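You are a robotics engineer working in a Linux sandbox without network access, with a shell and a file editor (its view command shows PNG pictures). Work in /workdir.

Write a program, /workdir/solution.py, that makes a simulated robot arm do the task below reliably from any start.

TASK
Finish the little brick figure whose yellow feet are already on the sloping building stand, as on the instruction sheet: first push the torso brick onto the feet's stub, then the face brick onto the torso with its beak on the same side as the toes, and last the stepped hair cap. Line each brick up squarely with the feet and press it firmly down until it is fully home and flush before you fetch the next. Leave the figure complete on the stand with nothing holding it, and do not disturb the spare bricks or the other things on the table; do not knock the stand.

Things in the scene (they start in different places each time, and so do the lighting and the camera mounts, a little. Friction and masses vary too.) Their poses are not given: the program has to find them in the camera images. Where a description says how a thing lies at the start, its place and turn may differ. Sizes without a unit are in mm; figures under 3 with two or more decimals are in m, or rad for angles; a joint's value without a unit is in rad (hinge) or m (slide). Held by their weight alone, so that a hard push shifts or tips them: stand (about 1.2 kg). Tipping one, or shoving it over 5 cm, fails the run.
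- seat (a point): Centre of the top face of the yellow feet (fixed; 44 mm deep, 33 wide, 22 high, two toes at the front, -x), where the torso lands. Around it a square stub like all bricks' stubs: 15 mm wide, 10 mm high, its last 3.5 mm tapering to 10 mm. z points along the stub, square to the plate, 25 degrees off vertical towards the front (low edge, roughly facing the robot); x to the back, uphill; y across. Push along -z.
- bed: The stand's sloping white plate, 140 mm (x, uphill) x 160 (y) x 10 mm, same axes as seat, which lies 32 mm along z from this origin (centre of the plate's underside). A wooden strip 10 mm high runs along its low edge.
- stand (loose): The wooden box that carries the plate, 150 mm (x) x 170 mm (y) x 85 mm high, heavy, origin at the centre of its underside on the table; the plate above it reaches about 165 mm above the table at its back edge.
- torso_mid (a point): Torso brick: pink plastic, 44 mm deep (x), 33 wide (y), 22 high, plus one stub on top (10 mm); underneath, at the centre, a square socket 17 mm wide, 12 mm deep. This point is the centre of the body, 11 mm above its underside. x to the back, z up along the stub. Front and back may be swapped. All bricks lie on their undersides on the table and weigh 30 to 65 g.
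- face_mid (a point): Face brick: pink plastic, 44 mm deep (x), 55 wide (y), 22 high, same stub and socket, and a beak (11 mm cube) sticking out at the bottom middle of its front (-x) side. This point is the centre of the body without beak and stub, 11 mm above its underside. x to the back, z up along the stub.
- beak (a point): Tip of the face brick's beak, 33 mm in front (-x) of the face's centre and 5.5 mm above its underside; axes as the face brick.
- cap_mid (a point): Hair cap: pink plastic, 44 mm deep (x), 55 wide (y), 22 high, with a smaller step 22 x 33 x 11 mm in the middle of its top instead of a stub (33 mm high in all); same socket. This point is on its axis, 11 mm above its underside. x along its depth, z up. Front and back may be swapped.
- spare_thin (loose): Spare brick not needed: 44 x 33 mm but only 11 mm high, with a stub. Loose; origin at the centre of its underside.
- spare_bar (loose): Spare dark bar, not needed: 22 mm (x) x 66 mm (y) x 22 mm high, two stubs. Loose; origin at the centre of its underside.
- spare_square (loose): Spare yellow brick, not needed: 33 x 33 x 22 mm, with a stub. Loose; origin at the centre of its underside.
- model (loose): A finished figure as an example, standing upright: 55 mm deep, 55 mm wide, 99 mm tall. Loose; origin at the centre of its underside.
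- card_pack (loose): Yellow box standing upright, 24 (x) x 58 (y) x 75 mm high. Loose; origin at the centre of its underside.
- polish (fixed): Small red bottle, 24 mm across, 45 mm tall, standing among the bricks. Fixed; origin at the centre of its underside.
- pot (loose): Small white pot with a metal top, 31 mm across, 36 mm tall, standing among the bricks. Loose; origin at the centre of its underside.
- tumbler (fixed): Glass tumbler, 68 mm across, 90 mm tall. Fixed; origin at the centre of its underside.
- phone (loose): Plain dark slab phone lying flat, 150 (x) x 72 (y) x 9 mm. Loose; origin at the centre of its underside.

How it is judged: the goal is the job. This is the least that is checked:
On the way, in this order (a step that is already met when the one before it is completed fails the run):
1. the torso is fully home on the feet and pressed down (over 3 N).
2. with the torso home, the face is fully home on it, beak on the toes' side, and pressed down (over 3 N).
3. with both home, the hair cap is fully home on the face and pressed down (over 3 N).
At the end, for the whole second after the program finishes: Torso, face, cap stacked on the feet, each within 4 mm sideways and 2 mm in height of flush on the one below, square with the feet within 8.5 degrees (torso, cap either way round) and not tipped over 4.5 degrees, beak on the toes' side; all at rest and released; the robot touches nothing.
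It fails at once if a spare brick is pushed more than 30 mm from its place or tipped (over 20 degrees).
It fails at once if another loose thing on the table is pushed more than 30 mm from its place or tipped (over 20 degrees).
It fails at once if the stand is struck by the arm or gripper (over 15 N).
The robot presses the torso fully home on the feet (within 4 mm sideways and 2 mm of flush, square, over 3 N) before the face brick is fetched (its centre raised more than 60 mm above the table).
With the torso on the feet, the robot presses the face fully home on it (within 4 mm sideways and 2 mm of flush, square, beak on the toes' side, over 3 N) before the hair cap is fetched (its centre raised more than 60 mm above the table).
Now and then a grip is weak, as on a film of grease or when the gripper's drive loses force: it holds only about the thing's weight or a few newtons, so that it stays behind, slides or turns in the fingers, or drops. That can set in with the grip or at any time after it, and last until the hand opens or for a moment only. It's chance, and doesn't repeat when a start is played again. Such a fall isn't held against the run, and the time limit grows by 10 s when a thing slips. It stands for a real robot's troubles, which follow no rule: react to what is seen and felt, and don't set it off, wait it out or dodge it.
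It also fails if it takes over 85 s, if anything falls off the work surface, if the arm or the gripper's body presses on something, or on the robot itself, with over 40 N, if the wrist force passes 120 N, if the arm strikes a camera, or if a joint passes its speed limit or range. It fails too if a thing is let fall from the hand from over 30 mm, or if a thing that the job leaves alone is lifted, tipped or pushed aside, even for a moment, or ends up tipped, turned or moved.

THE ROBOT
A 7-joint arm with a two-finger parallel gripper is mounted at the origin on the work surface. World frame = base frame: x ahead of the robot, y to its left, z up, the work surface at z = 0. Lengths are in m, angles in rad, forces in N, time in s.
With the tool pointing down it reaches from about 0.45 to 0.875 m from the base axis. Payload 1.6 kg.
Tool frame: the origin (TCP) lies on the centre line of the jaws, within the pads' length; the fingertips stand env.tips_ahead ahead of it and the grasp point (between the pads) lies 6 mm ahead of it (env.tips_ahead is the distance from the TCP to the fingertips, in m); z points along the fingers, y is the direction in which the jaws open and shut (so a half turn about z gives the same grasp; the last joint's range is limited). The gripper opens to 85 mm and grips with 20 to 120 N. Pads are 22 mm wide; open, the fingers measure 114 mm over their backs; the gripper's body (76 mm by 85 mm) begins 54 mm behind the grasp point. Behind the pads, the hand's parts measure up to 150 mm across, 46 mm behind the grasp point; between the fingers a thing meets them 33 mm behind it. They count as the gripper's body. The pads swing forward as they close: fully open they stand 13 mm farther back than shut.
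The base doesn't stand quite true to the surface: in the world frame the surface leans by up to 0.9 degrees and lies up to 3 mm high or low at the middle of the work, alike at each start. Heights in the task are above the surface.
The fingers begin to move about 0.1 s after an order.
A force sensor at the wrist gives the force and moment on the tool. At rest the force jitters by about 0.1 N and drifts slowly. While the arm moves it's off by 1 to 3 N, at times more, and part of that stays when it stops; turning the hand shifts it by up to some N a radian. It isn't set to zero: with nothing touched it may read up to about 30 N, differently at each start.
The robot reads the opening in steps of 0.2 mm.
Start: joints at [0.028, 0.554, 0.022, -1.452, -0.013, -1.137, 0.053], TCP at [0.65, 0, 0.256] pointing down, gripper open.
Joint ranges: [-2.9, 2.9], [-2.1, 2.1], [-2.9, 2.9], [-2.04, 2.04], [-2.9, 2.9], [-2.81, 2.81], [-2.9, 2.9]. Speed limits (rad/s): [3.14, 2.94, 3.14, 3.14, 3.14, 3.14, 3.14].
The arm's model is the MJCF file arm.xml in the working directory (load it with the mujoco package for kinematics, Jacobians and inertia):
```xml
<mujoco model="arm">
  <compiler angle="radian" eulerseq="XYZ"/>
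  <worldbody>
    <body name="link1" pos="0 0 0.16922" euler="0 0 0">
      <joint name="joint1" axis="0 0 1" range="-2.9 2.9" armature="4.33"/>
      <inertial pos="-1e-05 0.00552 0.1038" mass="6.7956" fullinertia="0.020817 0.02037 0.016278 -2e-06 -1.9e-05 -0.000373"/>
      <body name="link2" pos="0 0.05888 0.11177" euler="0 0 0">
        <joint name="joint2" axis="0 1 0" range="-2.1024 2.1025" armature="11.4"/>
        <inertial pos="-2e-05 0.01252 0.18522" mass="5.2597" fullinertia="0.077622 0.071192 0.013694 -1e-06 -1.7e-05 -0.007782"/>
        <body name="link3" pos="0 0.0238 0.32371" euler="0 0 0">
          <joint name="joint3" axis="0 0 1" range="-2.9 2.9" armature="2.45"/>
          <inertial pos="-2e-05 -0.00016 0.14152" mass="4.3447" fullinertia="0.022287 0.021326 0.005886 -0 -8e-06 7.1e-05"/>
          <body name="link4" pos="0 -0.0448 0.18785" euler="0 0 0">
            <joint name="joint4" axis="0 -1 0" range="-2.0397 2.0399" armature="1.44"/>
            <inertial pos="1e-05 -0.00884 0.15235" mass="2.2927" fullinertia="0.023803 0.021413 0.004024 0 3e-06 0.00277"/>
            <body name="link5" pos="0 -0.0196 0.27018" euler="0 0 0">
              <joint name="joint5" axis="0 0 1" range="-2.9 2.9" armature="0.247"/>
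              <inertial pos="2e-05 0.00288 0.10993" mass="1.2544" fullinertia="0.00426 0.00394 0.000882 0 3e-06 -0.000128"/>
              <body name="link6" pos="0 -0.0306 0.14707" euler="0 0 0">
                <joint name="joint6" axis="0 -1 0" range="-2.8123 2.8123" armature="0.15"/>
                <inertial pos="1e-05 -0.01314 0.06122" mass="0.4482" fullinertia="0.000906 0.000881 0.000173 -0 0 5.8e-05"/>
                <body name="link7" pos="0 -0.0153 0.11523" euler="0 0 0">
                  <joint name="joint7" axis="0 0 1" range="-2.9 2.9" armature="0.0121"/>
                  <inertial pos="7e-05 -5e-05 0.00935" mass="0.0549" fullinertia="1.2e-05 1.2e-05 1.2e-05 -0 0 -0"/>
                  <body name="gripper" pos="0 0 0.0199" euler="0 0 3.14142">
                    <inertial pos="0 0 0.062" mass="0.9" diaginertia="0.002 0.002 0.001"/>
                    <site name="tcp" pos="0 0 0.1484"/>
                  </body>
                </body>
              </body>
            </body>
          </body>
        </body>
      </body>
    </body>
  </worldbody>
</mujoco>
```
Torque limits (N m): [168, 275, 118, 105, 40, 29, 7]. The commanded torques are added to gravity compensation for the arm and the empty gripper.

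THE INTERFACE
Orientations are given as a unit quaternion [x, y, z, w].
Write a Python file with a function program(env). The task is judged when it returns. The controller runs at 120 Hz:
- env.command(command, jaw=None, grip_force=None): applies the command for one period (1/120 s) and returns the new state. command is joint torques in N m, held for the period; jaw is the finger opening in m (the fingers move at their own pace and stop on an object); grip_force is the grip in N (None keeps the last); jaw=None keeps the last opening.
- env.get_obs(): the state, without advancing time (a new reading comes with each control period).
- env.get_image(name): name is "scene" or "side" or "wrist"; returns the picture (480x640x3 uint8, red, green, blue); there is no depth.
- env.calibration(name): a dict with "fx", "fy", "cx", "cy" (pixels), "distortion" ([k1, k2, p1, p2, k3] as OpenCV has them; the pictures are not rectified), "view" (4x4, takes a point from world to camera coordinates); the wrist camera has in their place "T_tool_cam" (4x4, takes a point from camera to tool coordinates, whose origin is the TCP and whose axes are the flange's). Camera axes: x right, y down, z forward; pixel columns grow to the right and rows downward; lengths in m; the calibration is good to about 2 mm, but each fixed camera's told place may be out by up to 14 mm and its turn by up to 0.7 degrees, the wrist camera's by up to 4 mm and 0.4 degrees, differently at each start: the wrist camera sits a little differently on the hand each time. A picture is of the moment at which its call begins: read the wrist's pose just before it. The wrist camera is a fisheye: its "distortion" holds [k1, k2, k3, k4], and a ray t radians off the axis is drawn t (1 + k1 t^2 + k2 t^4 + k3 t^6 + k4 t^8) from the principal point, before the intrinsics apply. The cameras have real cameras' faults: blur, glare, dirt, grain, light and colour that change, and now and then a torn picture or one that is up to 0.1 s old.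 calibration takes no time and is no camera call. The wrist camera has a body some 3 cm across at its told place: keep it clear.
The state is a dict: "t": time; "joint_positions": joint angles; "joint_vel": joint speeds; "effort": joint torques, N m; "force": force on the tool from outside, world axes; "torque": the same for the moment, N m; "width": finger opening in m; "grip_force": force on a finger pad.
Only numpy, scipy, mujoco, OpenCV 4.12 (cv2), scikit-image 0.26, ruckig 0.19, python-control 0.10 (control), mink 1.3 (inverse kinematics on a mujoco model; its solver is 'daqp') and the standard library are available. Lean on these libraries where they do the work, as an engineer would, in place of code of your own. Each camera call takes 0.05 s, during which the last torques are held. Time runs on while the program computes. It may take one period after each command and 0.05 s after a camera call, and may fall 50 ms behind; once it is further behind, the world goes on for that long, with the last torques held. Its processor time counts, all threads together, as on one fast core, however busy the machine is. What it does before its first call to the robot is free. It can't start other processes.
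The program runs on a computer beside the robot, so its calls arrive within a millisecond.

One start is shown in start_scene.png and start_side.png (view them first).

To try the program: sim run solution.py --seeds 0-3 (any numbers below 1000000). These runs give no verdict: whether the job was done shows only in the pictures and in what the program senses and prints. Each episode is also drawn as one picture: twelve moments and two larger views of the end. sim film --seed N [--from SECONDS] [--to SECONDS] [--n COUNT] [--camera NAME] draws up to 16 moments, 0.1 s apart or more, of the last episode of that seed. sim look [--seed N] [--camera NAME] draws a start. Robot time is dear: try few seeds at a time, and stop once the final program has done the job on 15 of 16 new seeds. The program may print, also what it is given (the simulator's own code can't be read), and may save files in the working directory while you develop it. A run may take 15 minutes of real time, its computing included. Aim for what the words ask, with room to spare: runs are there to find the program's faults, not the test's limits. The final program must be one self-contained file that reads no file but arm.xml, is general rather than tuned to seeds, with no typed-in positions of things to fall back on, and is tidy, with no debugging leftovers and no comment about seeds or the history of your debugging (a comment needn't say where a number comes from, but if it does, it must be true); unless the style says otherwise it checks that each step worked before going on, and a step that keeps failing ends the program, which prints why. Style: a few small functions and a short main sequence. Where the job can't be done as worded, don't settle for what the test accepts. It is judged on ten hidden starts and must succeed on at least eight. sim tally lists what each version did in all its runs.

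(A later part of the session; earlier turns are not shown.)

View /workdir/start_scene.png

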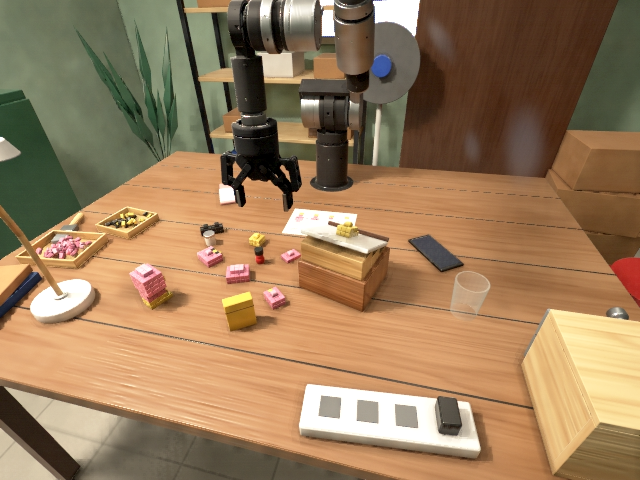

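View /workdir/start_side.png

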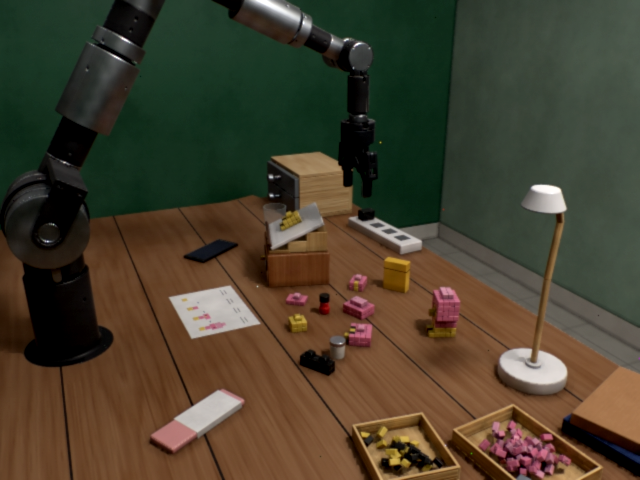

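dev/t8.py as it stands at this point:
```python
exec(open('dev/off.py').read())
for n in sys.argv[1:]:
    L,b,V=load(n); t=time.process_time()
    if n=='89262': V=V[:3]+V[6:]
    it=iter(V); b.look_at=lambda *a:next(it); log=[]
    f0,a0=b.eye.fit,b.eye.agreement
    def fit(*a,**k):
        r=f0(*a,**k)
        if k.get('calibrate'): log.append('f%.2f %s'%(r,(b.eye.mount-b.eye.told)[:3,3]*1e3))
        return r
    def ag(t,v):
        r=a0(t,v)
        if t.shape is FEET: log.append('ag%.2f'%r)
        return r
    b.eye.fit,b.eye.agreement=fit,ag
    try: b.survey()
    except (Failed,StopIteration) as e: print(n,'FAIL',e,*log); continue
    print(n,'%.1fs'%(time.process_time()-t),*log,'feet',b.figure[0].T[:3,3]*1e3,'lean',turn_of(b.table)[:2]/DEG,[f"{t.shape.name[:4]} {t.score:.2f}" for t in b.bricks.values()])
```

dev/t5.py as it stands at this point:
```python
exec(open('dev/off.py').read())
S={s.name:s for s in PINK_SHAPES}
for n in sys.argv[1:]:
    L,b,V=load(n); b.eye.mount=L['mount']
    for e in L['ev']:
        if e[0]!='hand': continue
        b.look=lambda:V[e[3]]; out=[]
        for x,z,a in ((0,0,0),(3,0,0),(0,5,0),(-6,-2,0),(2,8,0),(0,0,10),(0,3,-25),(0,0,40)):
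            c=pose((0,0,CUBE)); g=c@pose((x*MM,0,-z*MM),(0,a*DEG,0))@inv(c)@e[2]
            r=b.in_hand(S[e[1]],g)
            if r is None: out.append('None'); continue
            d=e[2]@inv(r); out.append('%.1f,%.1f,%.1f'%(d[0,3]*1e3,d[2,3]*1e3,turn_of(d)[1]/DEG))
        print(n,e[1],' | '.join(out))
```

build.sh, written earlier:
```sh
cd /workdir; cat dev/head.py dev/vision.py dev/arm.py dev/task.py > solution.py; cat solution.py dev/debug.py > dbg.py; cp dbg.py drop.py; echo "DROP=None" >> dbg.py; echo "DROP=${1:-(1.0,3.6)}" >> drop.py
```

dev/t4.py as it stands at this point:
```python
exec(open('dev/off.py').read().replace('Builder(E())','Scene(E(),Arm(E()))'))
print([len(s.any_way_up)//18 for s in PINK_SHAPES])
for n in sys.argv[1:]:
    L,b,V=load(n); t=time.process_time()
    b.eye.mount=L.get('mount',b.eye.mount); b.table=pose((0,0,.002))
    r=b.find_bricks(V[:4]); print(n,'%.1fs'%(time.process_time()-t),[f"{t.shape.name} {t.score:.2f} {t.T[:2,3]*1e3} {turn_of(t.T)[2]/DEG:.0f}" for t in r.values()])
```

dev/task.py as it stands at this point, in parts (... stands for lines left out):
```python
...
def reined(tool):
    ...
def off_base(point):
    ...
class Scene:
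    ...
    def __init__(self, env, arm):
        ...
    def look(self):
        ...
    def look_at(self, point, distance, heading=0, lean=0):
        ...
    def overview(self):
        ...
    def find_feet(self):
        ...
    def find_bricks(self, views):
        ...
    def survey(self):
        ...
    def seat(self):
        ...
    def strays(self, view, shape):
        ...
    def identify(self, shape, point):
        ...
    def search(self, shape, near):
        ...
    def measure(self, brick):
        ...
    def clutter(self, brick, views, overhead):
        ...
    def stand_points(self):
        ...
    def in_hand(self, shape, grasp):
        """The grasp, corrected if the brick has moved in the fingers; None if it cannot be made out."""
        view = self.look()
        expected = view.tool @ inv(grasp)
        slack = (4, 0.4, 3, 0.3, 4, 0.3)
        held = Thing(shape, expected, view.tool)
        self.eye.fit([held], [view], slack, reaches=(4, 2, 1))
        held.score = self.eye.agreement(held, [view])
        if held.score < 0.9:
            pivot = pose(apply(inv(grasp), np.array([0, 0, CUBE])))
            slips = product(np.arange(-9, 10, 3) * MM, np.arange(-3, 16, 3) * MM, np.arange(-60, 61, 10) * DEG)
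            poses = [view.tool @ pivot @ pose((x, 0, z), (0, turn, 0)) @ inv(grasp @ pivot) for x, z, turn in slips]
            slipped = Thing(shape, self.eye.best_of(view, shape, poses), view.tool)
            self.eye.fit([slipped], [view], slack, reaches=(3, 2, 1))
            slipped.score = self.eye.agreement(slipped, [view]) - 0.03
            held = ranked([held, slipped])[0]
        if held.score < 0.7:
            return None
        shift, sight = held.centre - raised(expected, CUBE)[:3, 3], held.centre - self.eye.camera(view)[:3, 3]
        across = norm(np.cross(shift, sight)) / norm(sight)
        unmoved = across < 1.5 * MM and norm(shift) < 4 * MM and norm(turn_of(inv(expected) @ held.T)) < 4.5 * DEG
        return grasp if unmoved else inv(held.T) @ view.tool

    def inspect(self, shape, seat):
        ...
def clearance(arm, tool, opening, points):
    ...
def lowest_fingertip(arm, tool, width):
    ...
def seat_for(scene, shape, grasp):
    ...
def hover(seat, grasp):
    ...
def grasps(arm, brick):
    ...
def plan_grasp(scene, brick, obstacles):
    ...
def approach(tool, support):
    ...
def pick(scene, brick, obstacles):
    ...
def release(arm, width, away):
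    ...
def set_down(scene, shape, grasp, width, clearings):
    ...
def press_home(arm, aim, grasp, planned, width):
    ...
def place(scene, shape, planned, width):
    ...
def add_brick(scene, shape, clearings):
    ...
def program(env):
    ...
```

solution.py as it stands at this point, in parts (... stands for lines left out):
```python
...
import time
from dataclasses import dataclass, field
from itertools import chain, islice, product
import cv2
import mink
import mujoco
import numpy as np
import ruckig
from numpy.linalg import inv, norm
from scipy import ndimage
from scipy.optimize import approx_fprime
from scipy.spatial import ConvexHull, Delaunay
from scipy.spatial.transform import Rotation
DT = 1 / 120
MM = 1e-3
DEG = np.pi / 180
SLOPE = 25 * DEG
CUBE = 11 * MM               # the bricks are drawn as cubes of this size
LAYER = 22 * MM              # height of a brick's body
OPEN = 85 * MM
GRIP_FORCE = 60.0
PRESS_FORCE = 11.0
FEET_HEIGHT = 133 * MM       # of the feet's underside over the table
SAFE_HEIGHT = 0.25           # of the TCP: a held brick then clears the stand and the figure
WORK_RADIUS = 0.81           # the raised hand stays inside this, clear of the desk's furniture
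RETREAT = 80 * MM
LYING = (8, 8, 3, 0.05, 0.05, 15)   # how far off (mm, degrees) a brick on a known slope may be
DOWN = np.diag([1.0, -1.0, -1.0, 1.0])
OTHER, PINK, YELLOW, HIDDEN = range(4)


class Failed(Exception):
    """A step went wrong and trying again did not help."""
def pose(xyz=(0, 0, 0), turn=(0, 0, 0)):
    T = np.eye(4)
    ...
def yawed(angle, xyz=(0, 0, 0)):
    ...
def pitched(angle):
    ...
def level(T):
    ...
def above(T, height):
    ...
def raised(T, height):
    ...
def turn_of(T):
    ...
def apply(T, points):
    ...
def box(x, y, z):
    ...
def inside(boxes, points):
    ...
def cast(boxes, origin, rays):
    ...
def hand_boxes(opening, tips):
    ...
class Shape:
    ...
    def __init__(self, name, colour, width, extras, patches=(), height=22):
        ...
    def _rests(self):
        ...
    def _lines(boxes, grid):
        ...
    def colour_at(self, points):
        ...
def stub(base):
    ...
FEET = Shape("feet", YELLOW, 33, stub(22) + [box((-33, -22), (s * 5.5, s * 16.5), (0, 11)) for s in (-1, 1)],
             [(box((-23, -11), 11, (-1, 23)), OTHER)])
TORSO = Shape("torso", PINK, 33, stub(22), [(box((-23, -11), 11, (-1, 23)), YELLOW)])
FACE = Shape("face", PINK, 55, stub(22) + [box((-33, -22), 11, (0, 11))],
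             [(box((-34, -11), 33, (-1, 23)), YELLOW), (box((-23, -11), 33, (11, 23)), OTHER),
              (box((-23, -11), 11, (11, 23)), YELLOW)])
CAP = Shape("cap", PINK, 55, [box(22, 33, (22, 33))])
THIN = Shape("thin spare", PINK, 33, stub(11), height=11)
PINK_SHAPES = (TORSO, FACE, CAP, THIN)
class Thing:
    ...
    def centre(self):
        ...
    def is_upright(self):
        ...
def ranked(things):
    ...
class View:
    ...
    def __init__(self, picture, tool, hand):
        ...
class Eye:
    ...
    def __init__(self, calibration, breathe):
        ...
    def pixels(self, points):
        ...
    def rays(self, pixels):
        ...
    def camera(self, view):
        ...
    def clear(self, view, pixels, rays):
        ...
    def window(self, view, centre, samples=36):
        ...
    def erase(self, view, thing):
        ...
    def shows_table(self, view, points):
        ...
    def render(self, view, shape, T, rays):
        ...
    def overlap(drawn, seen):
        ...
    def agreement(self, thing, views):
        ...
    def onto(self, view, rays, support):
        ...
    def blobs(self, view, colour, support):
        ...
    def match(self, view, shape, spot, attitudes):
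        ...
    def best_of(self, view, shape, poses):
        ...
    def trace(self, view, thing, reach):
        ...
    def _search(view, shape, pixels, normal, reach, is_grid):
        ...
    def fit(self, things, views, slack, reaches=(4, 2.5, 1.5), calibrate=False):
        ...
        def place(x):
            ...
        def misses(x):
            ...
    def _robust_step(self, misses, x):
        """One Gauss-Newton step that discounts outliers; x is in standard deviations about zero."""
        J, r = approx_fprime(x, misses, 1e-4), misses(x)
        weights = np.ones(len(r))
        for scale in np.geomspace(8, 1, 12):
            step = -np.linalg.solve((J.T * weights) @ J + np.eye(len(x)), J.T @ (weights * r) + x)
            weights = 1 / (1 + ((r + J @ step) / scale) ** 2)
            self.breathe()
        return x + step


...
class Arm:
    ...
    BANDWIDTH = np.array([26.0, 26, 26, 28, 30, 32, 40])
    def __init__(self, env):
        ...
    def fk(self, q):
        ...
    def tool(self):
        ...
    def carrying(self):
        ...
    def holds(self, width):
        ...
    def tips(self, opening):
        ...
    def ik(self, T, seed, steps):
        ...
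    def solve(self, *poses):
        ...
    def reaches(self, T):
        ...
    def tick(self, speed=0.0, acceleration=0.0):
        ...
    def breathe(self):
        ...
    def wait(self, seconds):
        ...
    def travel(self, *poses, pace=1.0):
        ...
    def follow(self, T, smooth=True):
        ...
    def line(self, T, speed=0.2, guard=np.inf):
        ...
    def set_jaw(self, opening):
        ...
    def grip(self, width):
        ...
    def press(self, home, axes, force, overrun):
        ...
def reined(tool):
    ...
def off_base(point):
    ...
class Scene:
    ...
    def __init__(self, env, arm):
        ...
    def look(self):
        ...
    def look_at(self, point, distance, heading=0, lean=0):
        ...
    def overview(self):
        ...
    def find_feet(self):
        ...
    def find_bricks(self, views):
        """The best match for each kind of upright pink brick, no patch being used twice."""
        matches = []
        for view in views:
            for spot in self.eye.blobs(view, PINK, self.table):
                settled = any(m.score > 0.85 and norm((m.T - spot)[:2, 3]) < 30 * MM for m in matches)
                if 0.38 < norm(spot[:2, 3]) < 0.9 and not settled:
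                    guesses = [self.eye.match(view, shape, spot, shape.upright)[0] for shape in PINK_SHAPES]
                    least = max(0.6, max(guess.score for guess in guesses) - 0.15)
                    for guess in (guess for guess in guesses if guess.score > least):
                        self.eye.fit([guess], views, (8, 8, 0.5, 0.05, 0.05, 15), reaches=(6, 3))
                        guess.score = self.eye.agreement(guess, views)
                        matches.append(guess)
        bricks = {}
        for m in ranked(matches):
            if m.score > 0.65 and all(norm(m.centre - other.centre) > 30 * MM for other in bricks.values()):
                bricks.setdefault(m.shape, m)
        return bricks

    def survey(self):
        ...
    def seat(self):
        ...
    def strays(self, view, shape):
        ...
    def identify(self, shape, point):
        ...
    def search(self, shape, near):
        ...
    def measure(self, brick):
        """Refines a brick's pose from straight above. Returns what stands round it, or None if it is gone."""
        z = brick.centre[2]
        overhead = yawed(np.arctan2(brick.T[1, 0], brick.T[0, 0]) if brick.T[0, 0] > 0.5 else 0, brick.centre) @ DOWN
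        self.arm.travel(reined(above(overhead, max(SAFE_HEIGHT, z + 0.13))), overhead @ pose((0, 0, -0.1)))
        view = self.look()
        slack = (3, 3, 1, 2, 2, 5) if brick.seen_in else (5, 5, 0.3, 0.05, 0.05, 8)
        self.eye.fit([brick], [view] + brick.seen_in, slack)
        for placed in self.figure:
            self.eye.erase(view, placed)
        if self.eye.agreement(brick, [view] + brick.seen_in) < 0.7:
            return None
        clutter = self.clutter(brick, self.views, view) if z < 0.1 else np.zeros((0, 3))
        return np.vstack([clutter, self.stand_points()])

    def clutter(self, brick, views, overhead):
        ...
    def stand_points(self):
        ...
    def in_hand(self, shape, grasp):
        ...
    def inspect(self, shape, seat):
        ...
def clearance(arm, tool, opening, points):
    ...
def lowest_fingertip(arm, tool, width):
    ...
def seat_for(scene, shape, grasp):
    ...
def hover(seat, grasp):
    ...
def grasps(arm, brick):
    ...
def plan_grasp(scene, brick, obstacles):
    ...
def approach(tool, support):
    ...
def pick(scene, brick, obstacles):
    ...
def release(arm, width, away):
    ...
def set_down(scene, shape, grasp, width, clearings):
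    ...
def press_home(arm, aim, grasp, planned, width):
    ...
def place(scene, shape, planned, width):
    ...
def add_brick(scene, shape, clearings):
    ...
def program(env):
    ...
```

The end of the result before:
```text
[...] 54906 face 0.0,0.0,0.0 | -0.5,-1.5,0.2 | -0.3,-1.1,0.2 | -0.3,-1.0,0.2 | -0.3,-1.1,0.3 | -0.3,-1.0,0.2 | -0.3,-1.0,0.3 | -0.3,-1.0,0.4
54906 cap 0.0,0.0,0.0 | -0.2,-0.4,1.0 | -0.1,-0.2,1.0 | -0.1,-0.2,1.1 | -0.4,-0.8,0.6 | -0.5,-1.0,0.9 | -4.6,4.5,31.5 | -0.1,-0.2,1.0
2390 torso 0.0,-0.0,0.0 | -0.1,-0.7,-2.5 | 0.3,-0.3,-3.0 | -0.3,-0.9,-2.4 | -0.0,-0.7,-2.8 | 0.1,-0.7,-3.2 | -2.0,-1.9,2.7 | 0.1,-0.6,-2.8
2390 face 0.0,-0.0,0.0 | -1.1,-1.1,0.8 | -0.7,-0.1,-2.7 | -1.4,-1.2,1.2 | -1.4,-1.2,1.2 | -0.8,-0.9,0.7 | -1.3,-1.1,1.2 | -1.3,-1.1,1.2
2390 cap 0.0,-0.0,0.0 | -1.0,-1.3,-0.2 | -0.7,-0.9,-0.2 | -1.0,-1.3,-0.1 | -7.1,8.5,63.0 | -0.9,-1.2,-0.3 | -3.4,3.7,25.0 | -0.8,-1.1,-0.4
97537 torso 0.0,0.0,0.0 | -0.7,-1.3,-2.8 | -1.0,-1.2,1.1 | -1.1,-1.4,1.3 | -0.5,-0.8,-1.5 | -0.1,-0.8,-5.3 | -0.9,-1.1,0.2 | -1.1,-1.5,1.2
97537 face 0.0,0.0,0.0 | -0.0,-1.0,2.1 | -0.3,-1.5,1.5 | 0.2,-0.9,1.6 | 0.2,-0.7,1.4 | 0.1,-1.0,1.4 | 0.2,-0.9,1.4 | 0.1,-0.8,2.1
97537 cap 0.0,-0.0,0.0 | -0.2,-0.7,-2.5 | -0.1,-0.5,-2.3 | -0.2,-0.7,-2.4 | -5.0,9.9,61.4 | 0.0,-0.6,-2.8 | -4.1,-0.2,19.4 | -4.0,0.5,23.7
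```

```bash
cd /workdir; cat > dev/t9.py <<'E'
exec(open('dev/off.py').read())
L,b,V=load(sys.argv[1]); it=iter(V); b.look_at=lambda *a:next(it)
f0=b.eye.fit; o=[]
def fit(t,v,*a,**k):
    r=f0(t,v,*a,**k)
    if k.get('calibrate') or t[0].shape is FEET:
        print('%.2f'%r,(b.eye.mount-b.eye.told)[:3,3]*1e3,turn_of(inv(b.eye.told)@b.eye.mount)/DEG,[P(x.T) for x in t])
    if k.get('reaches')==(6,3,2):
        for x in t:
            for i in range(6): o.append(overlay(b.eye,V[i],L['views'][i][1],x,2,300))
    return r
b.eye.fit=fit; b.survey(); grid(o,'a.png',6)
E
python dev/t9.py 29772
```

View /workdir/a.png

```text
0.91 [0. 0. 0.] [0. 0. 0.] ['[527.4 255.  133. ] r[ -3.5 -24.8 -16. ]']
0.88 [ 4.2  3.6 -2.2] [-0.2 -0.7  0.4] ['[528.2 257.5 130.2] r[ -3.7 -24.8 -16.8]']
0.92 [ 4.  -0.6 -0.3] [ 0.1 -0.4 -0.1] ['[531.6 258.3 132. ] r[ -3.6 -24.8 -16.4]', '[ 557.6 -226.2    2.2] r[-0.  -0.  16.4]', '[ 576.3 -305.1    2.8] r[-0. -0. 15.]', '[ 419.1 -312.   -10.4] r[-0.   0.  -9.7]', '[ 520.  -117.4    1.7] r[  0.    0.  -61.5]']
0.90 [ 3.6 -0.7 -0.8] [ 0.1 -0.4 -0.1] ['[532.5 258.6 133.6] r[ -1.8 -28.7 -15.8]', '[ 558.9 -225.9    2.3] r[ 0.5 -4.1 16.4]', '[ 577.  -305.1    3.3] r[ 0.6 -4.1 15.1]', '[ 419.3 -312.7  -12.4] r[  1.4  -3.9 -10.1]', '[ 521.2 -117.     1.9] r[  3.1  -3.  -61. ]']
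```

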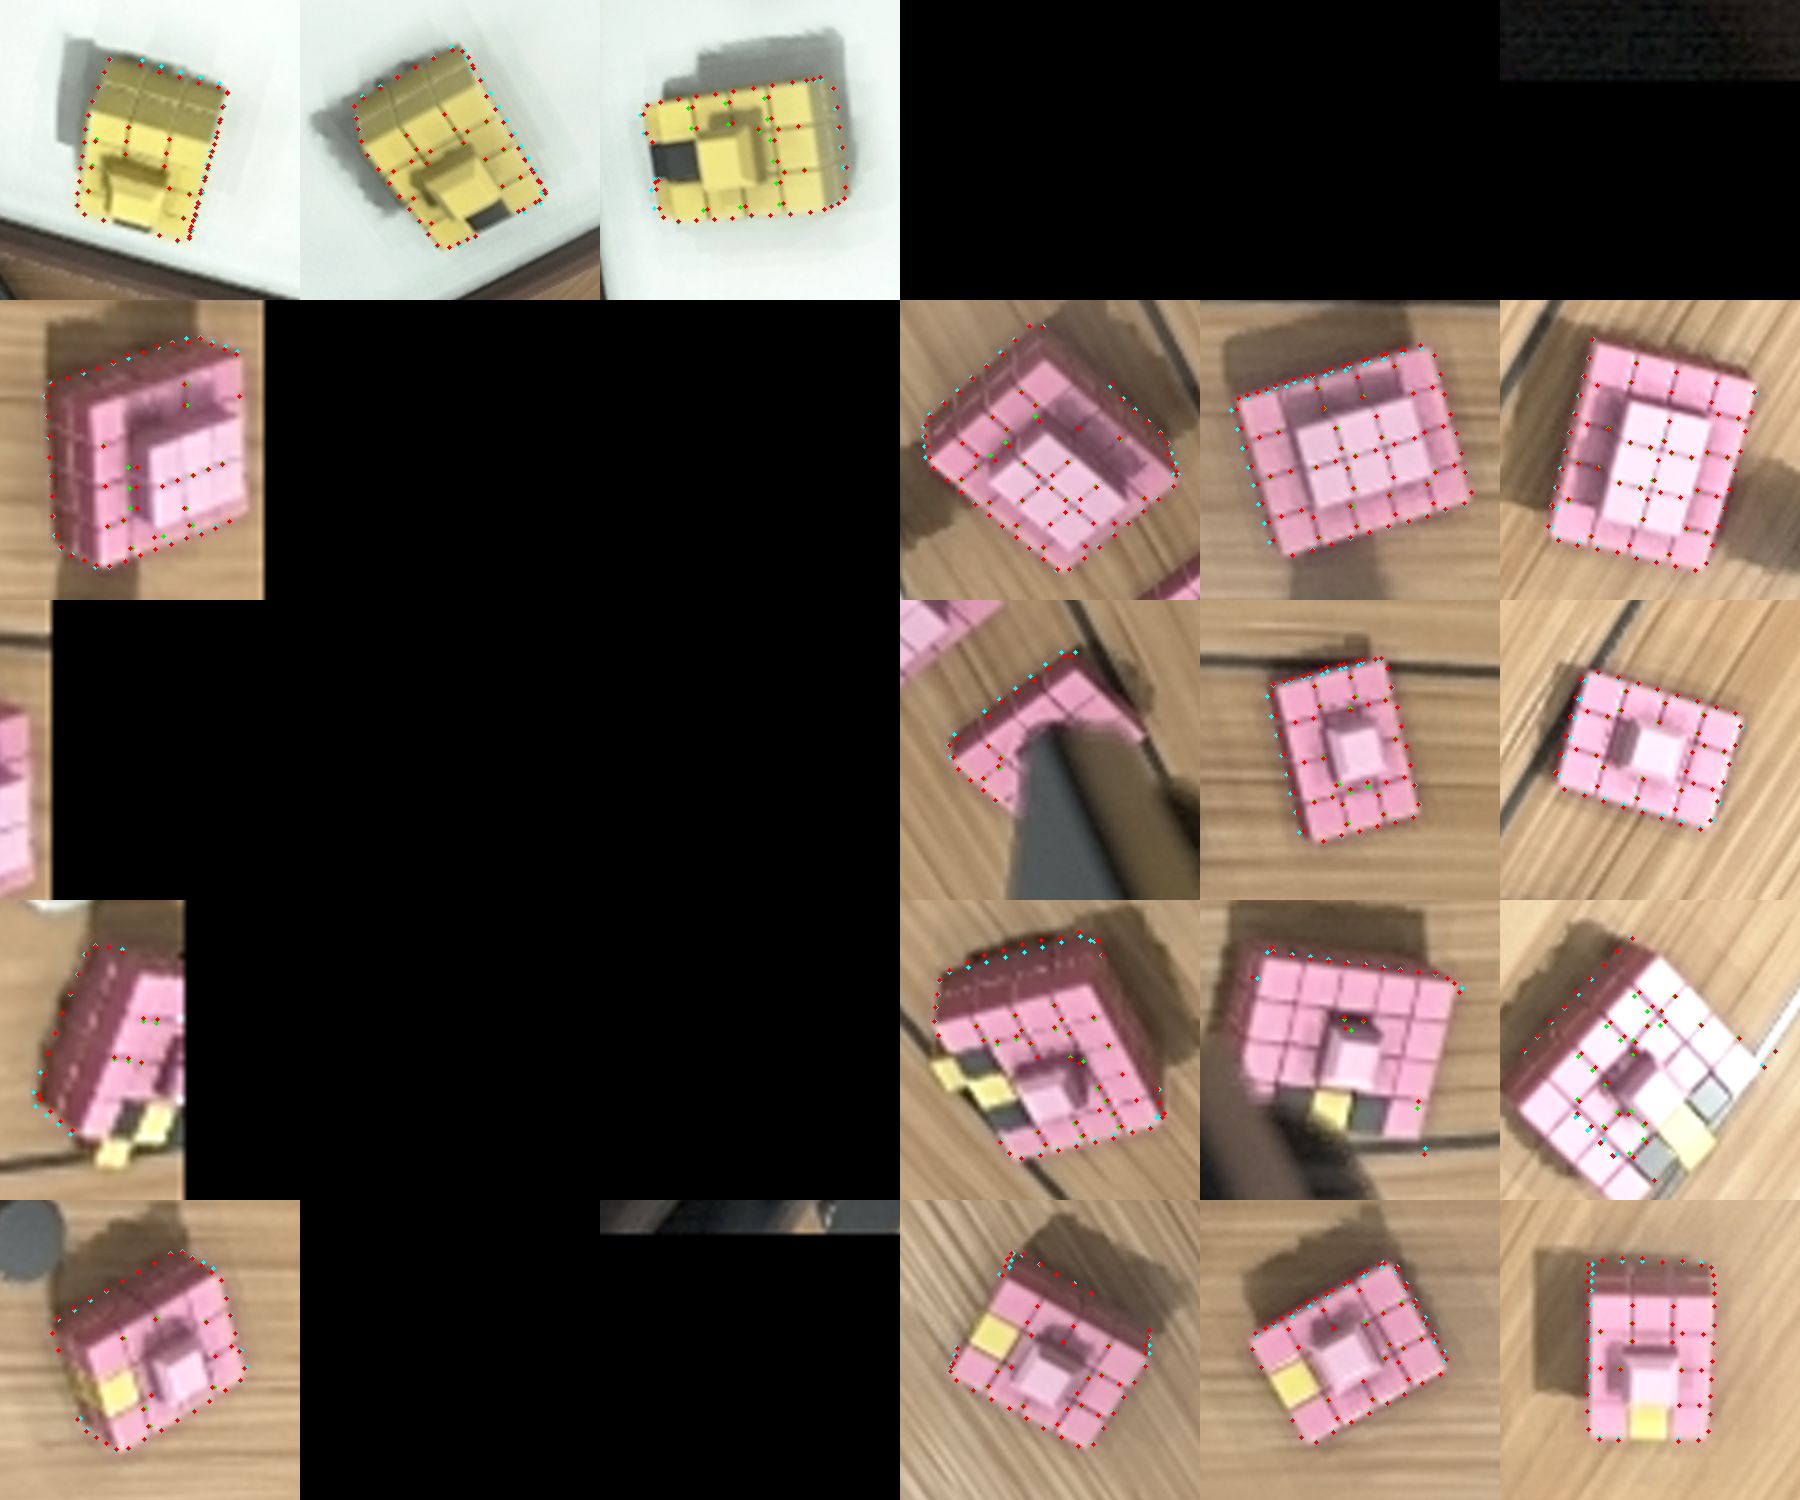

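```bash
cd /workdir; python - <<'E'
exec(open('/workdir/dev/ed.py').read())
sub('vision','''        weights = np.ones(len(r))
''','''        weights = trust = np.full(len(r), 0.15)  # neighbouring points share their errors
''')
sub('vision',"weights = 1 / (1 +","weights = trust / (1 +")
method('task','survey','''    def level_table(self, feet):
        """Fits the table's plane to the bricks, and stands them and the feet squarely on it."""
        spots = np.array([brick.T[:3, 3] for brick in self.bricks.values()])
        spots = spots[abs(spots[:, 2] - np.sort(spots[:, 2])[len(spots) // 2]) < 3.5 * MM]
        spread = spots - spots.mean(0)
        rise = np.linalg.lstsq(np.r_[spread[:, :2], 0.05 * np.eye(2)], np.r_[spread[:, 2], 0, 0])[0]
        self.table = pose(spots.mean(0), np.clip([rise[1], -rise[0], 0], -0.9 * DEG, 0.9 * DEG))
        for brick in self.bricks.values():
            brick.T = self.table @ above(level(inv(self.table) @ brick.T), 0)
            brick.support = self.table
        feet.T[:3, :3] = (self.table @ level(feet.T) @ pitched(-SLOPE))[:3, :3]

    def survey(self):
        """Finds the feet and the bricks, and from them the camera's mount and the table's plane."""
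        feet, feet_views = self.find_feet()
        self.table = pose((0, 0, feet.T[2, 3] - FEET_HEIGHT))
        self.views = feet_views[:1] + list(self.overview())
        self.bricks = self.find_bricks(self.views[::-1])
        if not self.bricks:
            raise Failed("no bricks are to be seen")
        things, views = [feet, *self.bricks.values()], self.views + feet_views[1:]
        self.eye.fit(things, views, LYING, reaches=(6, 3, 2), calibrate=True)
        self.level_table(feet)
        if self.eye.fit(things, views, (4, 4, 1, 0.05, 0.05, 5), reaches=(3, 1.5), calibrate=True) < 0.7:
            raise Failed("the camera could not be calibrated")
        self.figure = [feet]
''')
sub('head','LYING = (8, 8, 3,','LYING = (8, 8, 2,')
sub('task',"[view] + brick.seen_in, slack)","[view] + brick.seen_in, slack, reaches=(8, 4, 2))")
sub('task','(8, 8, 0.5, 0.05, 0.05, 15), reaches=(6, 3))','LYING, reaches=(6, 3))')
E
sh dev/build.sh; python dev/t8.py 55390 17726 29772 2390 97537 56542 89262 4096 67598; python dev/t5.py 64762 2390 97537
```

```text
55390 2.2s f0.88 [0.5 1.1 0.2] ag0.91 f0.93 [0.3 0.6 1.6] f0.95 [0.3 0.6 1.6] feet [527.1 159.3 134. ] lean [ 0.1 -0.4] ['cap 0.92', 'thin 0.91', 'tors 0.87', 'face 0.80']
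17726 2.3s f0.91 [ 3.   1.1 -1.2] ag0.95 f0.95 [3.3 1.  0. ] f0.96 [ 3.2  0.9 -0. ] feet [583.3 217.4 132.2] lean [-0.2 -0.2] ['thin 0.92', 'cap 0.92', 'tors 0.89', 'face 0.84']
29772 2.7s f0.85 [ 3.5  1.1 -2.2] ag0.89 f0.93 [ 3.8 -1.7  0.5] f0.95 [ 3.9 -1.7  0.6] feet [532.3 258.3 132.3] lean [-0.  -0.4] ['cap 0.90', 'thin 0.86', 'tors 0.84', 'face 0.83']
2390 2.4s f0.88 [ 1.3 -0.4  0. ] ag0.93 f0.92 [1.4 0.5 2.3] f0.93 [1.3 0.5 2.2] feet [511.8 222.5 133.6] lean [ 0.  -0.5] ['cap 0.93', 'thin 0.91', 'tors 0.86', 'face 0.84']
97537 2.3s f0.82 [ 1.4 -3.3  1.6] ag0.87 f0.94 [ 1.5 -2.7  2.6] f0.95 [ 1.4 -2.6  2.6] feet [643.9 257.  134.2] lean [ 0.1 -0.5] ['cap 0.91', 'thin 0.88', 'face 0.87', 'tors 0.85']
56542 2.1s f0.93 [ 0.8 -1.4 -0.7] ag0.93 f0.95 [ 0.3 -1.1 -1.7] f0.97 [ 0.3 -1.1 -1.8] feet [678.9 211.  133.4] lean [-0.1 -0.6] ['thin 0.92', 'cap 0.90', 'face 0.85', 'tors 0.77']
89262 1.5s f0.87 [0.3 0.  1.6] ag0.93 f0.93 [-0.4 -1.4  3.2] f0.94 [-0.5 -1.5  3.2] feet [636.3 133.  134.8] lean [ 0.  -0.5] ['cap 0.94', 'thin 0.93', 'face 0.88', 'tors 0.80']
4096 2.0s f0.89 [ 1.9 -2.5  1.6] ag0.92 f0.93 [ 1.4 -2.6  2.8] f0.94 [ 1.4 -2.6  2.7] feet [639.  194.9 134.6] lean [ 0.  -0.4] ['cap 0.95', 'thin 0.94', 'face 0.90', 'tors 0.89']
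67598 2.4s f0.94 [ 2.9 -1.5  0.7] ag0.93 f0.93 [ 2.4 -2.4  2.2] f0.95 [ 2.4 -2.3  1.9] feet [623.7 165.7 135.3] lean [ 0.2 -0.6] ['cap 0.93', 'tors 0.90', 'thin 0.88', 'face 0.81']
64762 torso 0.0,0.0,0.0 | -0.1,-0.3,0.3 | 1.9,2.5,-1.6 | -2.3,-1.4,5.2 | -1.6,3.2,9.5 | 1.8,0.4,-3.5 | -3.4,3.7,25.0 | 0.1,-0.0,0.4
64762 face 0.0,0.0,0.0 | -0.1,-0.5,1.2 | 0.1,-0.0,1.2 | -0.0,-0.3,1.2 | -0.0,-0.2,1.1 | 0.5,-0.6,-0.8 | -0.1,-0.1,1.8 | -0.1,-0.4,1.2
64762 cap 0.0,0.0,0.0 | 0.4,-0.1,0.5 | 0.8,0.9,0.7 | 2.9,-0.4,0.8 | 0.6,0.3,0.3 | 0.9,0.7,0.2 | 1.2,0.5,-0.5 | 0.9,0.7,0.2
2390 torso 0.0,-0.0,0.0 | -0.3,-0.7,-2.1 | 1.2,2.1,-0.5 | -0.8,-1.3,-2.1 | -1.0,-1.3,-0.4 | 0.5,-0.7,-4.1 | -1.5,-1.4,2.3 | -0.2,-0.6,-1.9
2390 face 0.0,-0.0,0.0 | -1.1,-1.1,0.9 | -0.9,-0.6,0.2 | -1.5,-1.4,1.1 | -1.4,-1.2,1.2 | -0.3,-0.9,-0.4 | -1.3,-0.9,1.7 | -1.1,-1.0,1.0
2390 cap 0.0,-0.0,0.0 | -1.0,-1.2,-0.1 | -0.5,0.0,1.0 | -0.9,-1.2,-0.2 | -6.3,9.1,62.4 | -0.3,-1.3,-1.7 | -3.4,3.7,25.0 | -0.2,-0.6,-0.6
97537 torso 0.0,0.0,0.0 | -0.5,-0.7,-1.1 | 0.1,0.7,-0.2 | -0.2,-0.0,-1.3 | 0.1,1.1,0.1 | 1.9,0.2,-10.0 | -0.5,1.7,3.5 | -0.3,-0.3,-1.2
97537 face 0.0,0.0,0.0 | 0.2,-0.9,1.2 | 0.3,-0.4,1.8 | 0.3,-0.7,1.7 | 0.5,-0.1,1.4 | 1.9,0.2,-10.0 | 0.4,-0.9,0.4 | 0.1,-1.1,1.6
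97537 cap 0.0,-0.0,0.0 | -0.1,-0.5,-2.3 | 0.7,1.9,0.3 | 0.1,-0.3,-2.2 | -5.2,9.7,61.1 | 1.1,-0.0,-3.8 | -3.4,1.5,26.2 | -0.4,2.7,20.3
```

```bash
cd /workdir; sed -i 's/slack = (4, 0.4, 3, 0.3, 4, 0.3)/slack = (7, 0.4, 6, 0.3, 7, 0.3)/' dev/task.py; sh dev/build.sh; sim run dbg.py --seeds 12-16
```

```text
seed 12: ran (45.07 s)
  peaks (forces smoothed over 0.04 s; joint_speed as a share of its limit): {'wrist_N': 12.86, 'joint_speed': 0.61}
  printed:
     10.1 fit 0.94 mount [-0.8 -1.1  2.6] feet [636.4 132.9 136.6] -11 lean [ 0.1 -0.6] ['cap 0.94', 'thin 0.92', 'tors 0.86', 'face 0.86']
     11.7 plan torso [700.1 -70.5   4.6] fit 0.86 ag 0.87 k0 p-0 open 49 room 23.5
     16.9   in hand same [-1.3 -0.1 -1.8] r[ 0.   1.7 -0. ] fit 0.97 ag 0.93
     19.2   press h 0.7 True side [-0.  -0.1]
     20.6   inspect ok [-1.7 -0.1 -1.1] r[ 0.2  1.2 -0.3] [-0.8 -0.3] fit 0.87 ag 0.82
     22.9 plan face [ 374.2 -389.     0.3] fit 0.86 ag 0.87 k0 p-0 open 71 room 1000.0
     28.8   in hand same [-0.8 -0.2 -0.7] r[0.  1.7 0. ] fit 0.90 ag 0.92
     31.2   press h 0.2 True side [0.1 0. ]
     32.6   inspect ok [-1.1 -0.3 -0.3] r[ 0.3  0.6 -0. ] [-0.7 -0.4] fit 0.95 ag 0.85
     34.2 plan cap [481.4 -37.9   2.1] fit 0.88 ag 0.94 k180 p15 open 71 room 26.2
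     39.7   in hand same [ 0.8  0.2 -0.6] r[-0.  -0.4 -0. ] fit 0.87 ag 0.95
     42.4   press h 0.7 True side [-0.1  0.1]
     43.8   inspect ok [1.2 0.3 0.2] r[ 0.1 -0.8  0.2] [1.  0.3] fit 0.87 ag 0.83
    The figure is complete.
    data/r89262.pkl
seed 13: ran (46.33 s)
  peaks (forces smoothed over 0.04 s; joint_speed as a share of its limit): {'wrist_N': 12.52, 'joint_speed': 0.61}
  printed:
     10.2 fit 0.94 mount [ 1.1 -2.5  2.3] feet [639.1 194.7 136.5] -8 lean [ 0.  -0.4] ['cap 0.95', 'thin 0.94', 'face 0.90', 'tors 0.89']
     11.8 plan torso [ 553.7 -247.5    2.4] fit 0.98 ag 0.94 k0 p-0 open 49 room 12.8
     18.1   in hand same [-0.7  0.3 -1. ] r[-0.   1.9  0.1] fit 0.97 ag 0.95
     20.5   press h 0.4 True side [ 0.2 -0.1]
     21.9   inspect ok [-1.4 -0.1 -0.6] r[-0.5  1.   0.5] [-0.8  0.1] fit 0.89 ag 0.84
     24.2 plan face [ 437.7 -237.     1.4] fit 0.97 ag 0.90 k0 p-0 open 71 room 42.3
     29.9   in hand same [-1.   0.3 -0.7] r[-0.1  1.9  0. ] fit 0.89 ag 0.92
     32.2   press h 0.7 True side [-0.  -0.1]
     33.6   inspect ok [-1.5 -0.1 -0.3] r[-0.4  0.6  0.2] [-1.1  0. ] fit 0.94 ag 0.83
     35.3 plan cap [449.9  92.8   1.8] fit 0.87 ag 0.93 k0 p15 open 71 room 17.8
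     41.0   in hand same [-1.1  0.4 -0.6] r[-0.1  2.   0.1] fit 0.74 ag 0.95
     43.6   press h 0.8 True side [0.1 0. ]
     45.0   inspect ok [-1.1  0.2  0.3] r[-0.3  0.3  0.1] [-1.1  0.3] fit 0.92 ag 0.81
    The figure is complete.
    data/r4096.pkl
seed 14: ran (45.03 s, 0.05 s of it while the program computed)
  peaks (forces smoothed over 0.04 s; joint_speed as a share of its limit): {'wrist_N': 12.17, 'joint_speed': 0.61}
  printed:
     10.5 fit 0.94 mount [ 2.4 -2.4  1.8] feet [623.7 165.7 135.9] 12 lean [ 0.1 -0.6] ['cap 0.93', 'tors 0.89', 'thin 0.86', 'face 0.81']
     12.1 plan torso [ 567.3 -137.4    2.7] fit 1.00 ag 0.89 k0 p-0 open 42 room 9.9
     17.2   in hand same [-1.3  0.1 -2.2] r[-0.   1.6  0. ] fit 0.97 ag 0.93
     19.5   press h 1.0 True side [ 0.1 -0. ]
     20.9   inspect ok [-1.2 -0.  -0.4] r[ 0.3  1.3 -0. ] [-0.6 -0.2] fit 0.96 ag 0.82
     22.9 plan face [ 360.3 -338.1   -0.1] fit 0.99 ag 0.86 k0 p-0 open 71 room 1000.0
     28.4   in hand same [-0.8 -0.  -1.2] r[0.  1.8 0. ] fit 0.86 ag 0.91
     30.7   press h 0.6 True side [-0.   0.1]
     32.1   inspect ok [-1.7  0.2 -0.5] r[ 0.1  0.6 -0.1] [-1.3  0.2] fit 0.94 ag 0.79
     33.8 plan cap [ 448.1 -121.7    1.2] fit 1.00 ag 0.91 k0 p15 open 71 room 48.6
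     39.8   in hand same [-1.6  0.  -1. ] r[0.  2.5 0. ] fit 0.76 ag 0.95
     42.3   press h 0.9 True side [ 0.1 -0.1]
     43.7   inspect ok [-1.2 -0.3  0.4] r[-0.1  1.2  0.1] [-0.9 -0.2] fit 0.91 ag 0.78
    The figure is complete.
    data/r67598.pkl
seed 15: ran (46.48 s, 0.05 s of it while the program computed)
  peaks (forces smoothed over 0.04 s; joint_speed as a share of its limit): {'wrist_N': 11.99, 'joint_speed': 0.61}
  printed:
     11.3 fit 0.95 mount [-0.7  2.2  2.5] feet [654.9 156.4 136.5] -15 lean [ 0.1 -0.5] ['cap 0.89', 'tors 0.88', 'face 0.87', 'thin 0.85']
     13.2 plan torso [495.6  55.7   2.3] fit 0.86 ag 0.88 k0 p-0 open 49 room 19.2
     18.0   in hand same [-0.9  0.1 -1.8] r[0. 1. 0.] fit 1.00 ag 0.93
     20.5   press h 0.8 True side [ 0.2 -0. ]
     21.9   inspect ok [-0.9  0.1 -0.1] r[ 0.1  1.5 -0.1] [-0.3 -0. ] fit 1.00 ag 0.86
     24.0 plan face [ 455.1 -190.8    1.4] fit 0.86 ag 0.84 k0 p-0 open 71 room 12.0
     29.9   in hand same [-0.5 -0.  -0.9] r[0.  1.7 0. ] fit 0.88 ag 0.88
     32.4   press h 0.5 True side [0.1 0. ]
     33.8   inspect ok [-1.2 -0.1 -0.1] r[ 0.2  0.7 -0. ] [-0.9 -0.2] fit 0.94 ag 0.79
     35.8 plan cap [ 580.5 -108.7    2.9] fit 0.86 ag 0.89 k0 p-0 open 71 room 18.1
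     41.3   in hand same [-0.5 -0.  -0.8] r[0.  1.6 0. ] fit 0.93 ag 0.93
     43.8   press h 0.5 True side [0.1 0. ]
     45.2   inspect ok [-0.8 -0.4  0.7] r[-0.   0.4  0.2] [-0.9 -0.3] fit 0.95 ag 0.78
    The figure is complete.
    data/r78496.pkl
seed 16: ran (53.4 s, 0.15 s of it while the program computed)
  peaks (forces smoothed over 0.04 s; joint_speed as a share of its limit): {'wrist_N': 13.0, 'joint_speed': 0.61}
  printed:
     10.3 fit 0.93 mount [ 2.7 -0.3  3.1] feet [560.7 315.8 134.1] -5 lean [ 0.  -0.3] ['thin 0.91', 'cap 0.88', 'tors 0.87', 'face 0.85']
     12.4 plan torso [ 368.6 -243.3    0.8] fit 0.90 ag 0.79 k0 p-0 open 49 room 58.5
     18.4   in hand MOVED [ 1.8  0.2 -2.7] r[0.  1.3 0. ] [ 1.8  0.2 -2.7] r[0.  1.3 0. ] fit 0.97 ag 0.93
     20.9   press h -3.5 SLID side [0.  0.1]
     22.8   press h 0.1 True side [ 0.1 -0.1]
     24.2   inspect ok [-0.5  0.2 -0.2] r[ 0.5  1.2 -0.1] [ 0.  -0.1] fit 0.93 ag 0.85
     26.4 plan face [ 578.6 -119.7    2.3] fit 0.83 ag 0.90 k0 p-15 open 71 room 9.7
     33.4   in hand same [ 0.5  0.  -0.8] r[0.  0.7 0. ] fit 0.89 ag 0.94
     35.6   press h 1.2 True side [0.2 0.1]
     37.0   inspect ok [-0.1  0.3  1. ] r[ 0.9 -1.6 -0.2] [-0.9 -0. ] fit 0.94 ag 0.88
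     39.8 plan cap [ 481.4 -133.5    1.5] fit 0.94 ag 0.94 k-90 p-0 open 60 room 29.7
     46.3   in hand same [ 0.1 -0.  -0.3] r[-0.4 -0.   0. ] fit 0.91 ag 0.97
     48.8   press h -3.6 SLID side [0.1 0. ]
     50.7   press h 0.0 True side [0.1 0. ]
     52.1   inspect ok [ 1.2 -0.2  0.3] r[-0.2  0.4  0.1] [1.4 0. ] fit 0.97 ag 0.89
    The figure is complete.
    data/r99869.pkl
seed 12 drawn, picture: /workdir/pics/film_29_12.png
seed 13 drawn, picture: /workdir/pics/film_29_13.png
seed 14 drawn, picture: /workdir/pics/film_29_14.png
seed 15 drawn, picture: /workdir/pics/film_29_15.png
seed 16 drawn, picture: /workdir/pics/film_29_16.png
5 run
```

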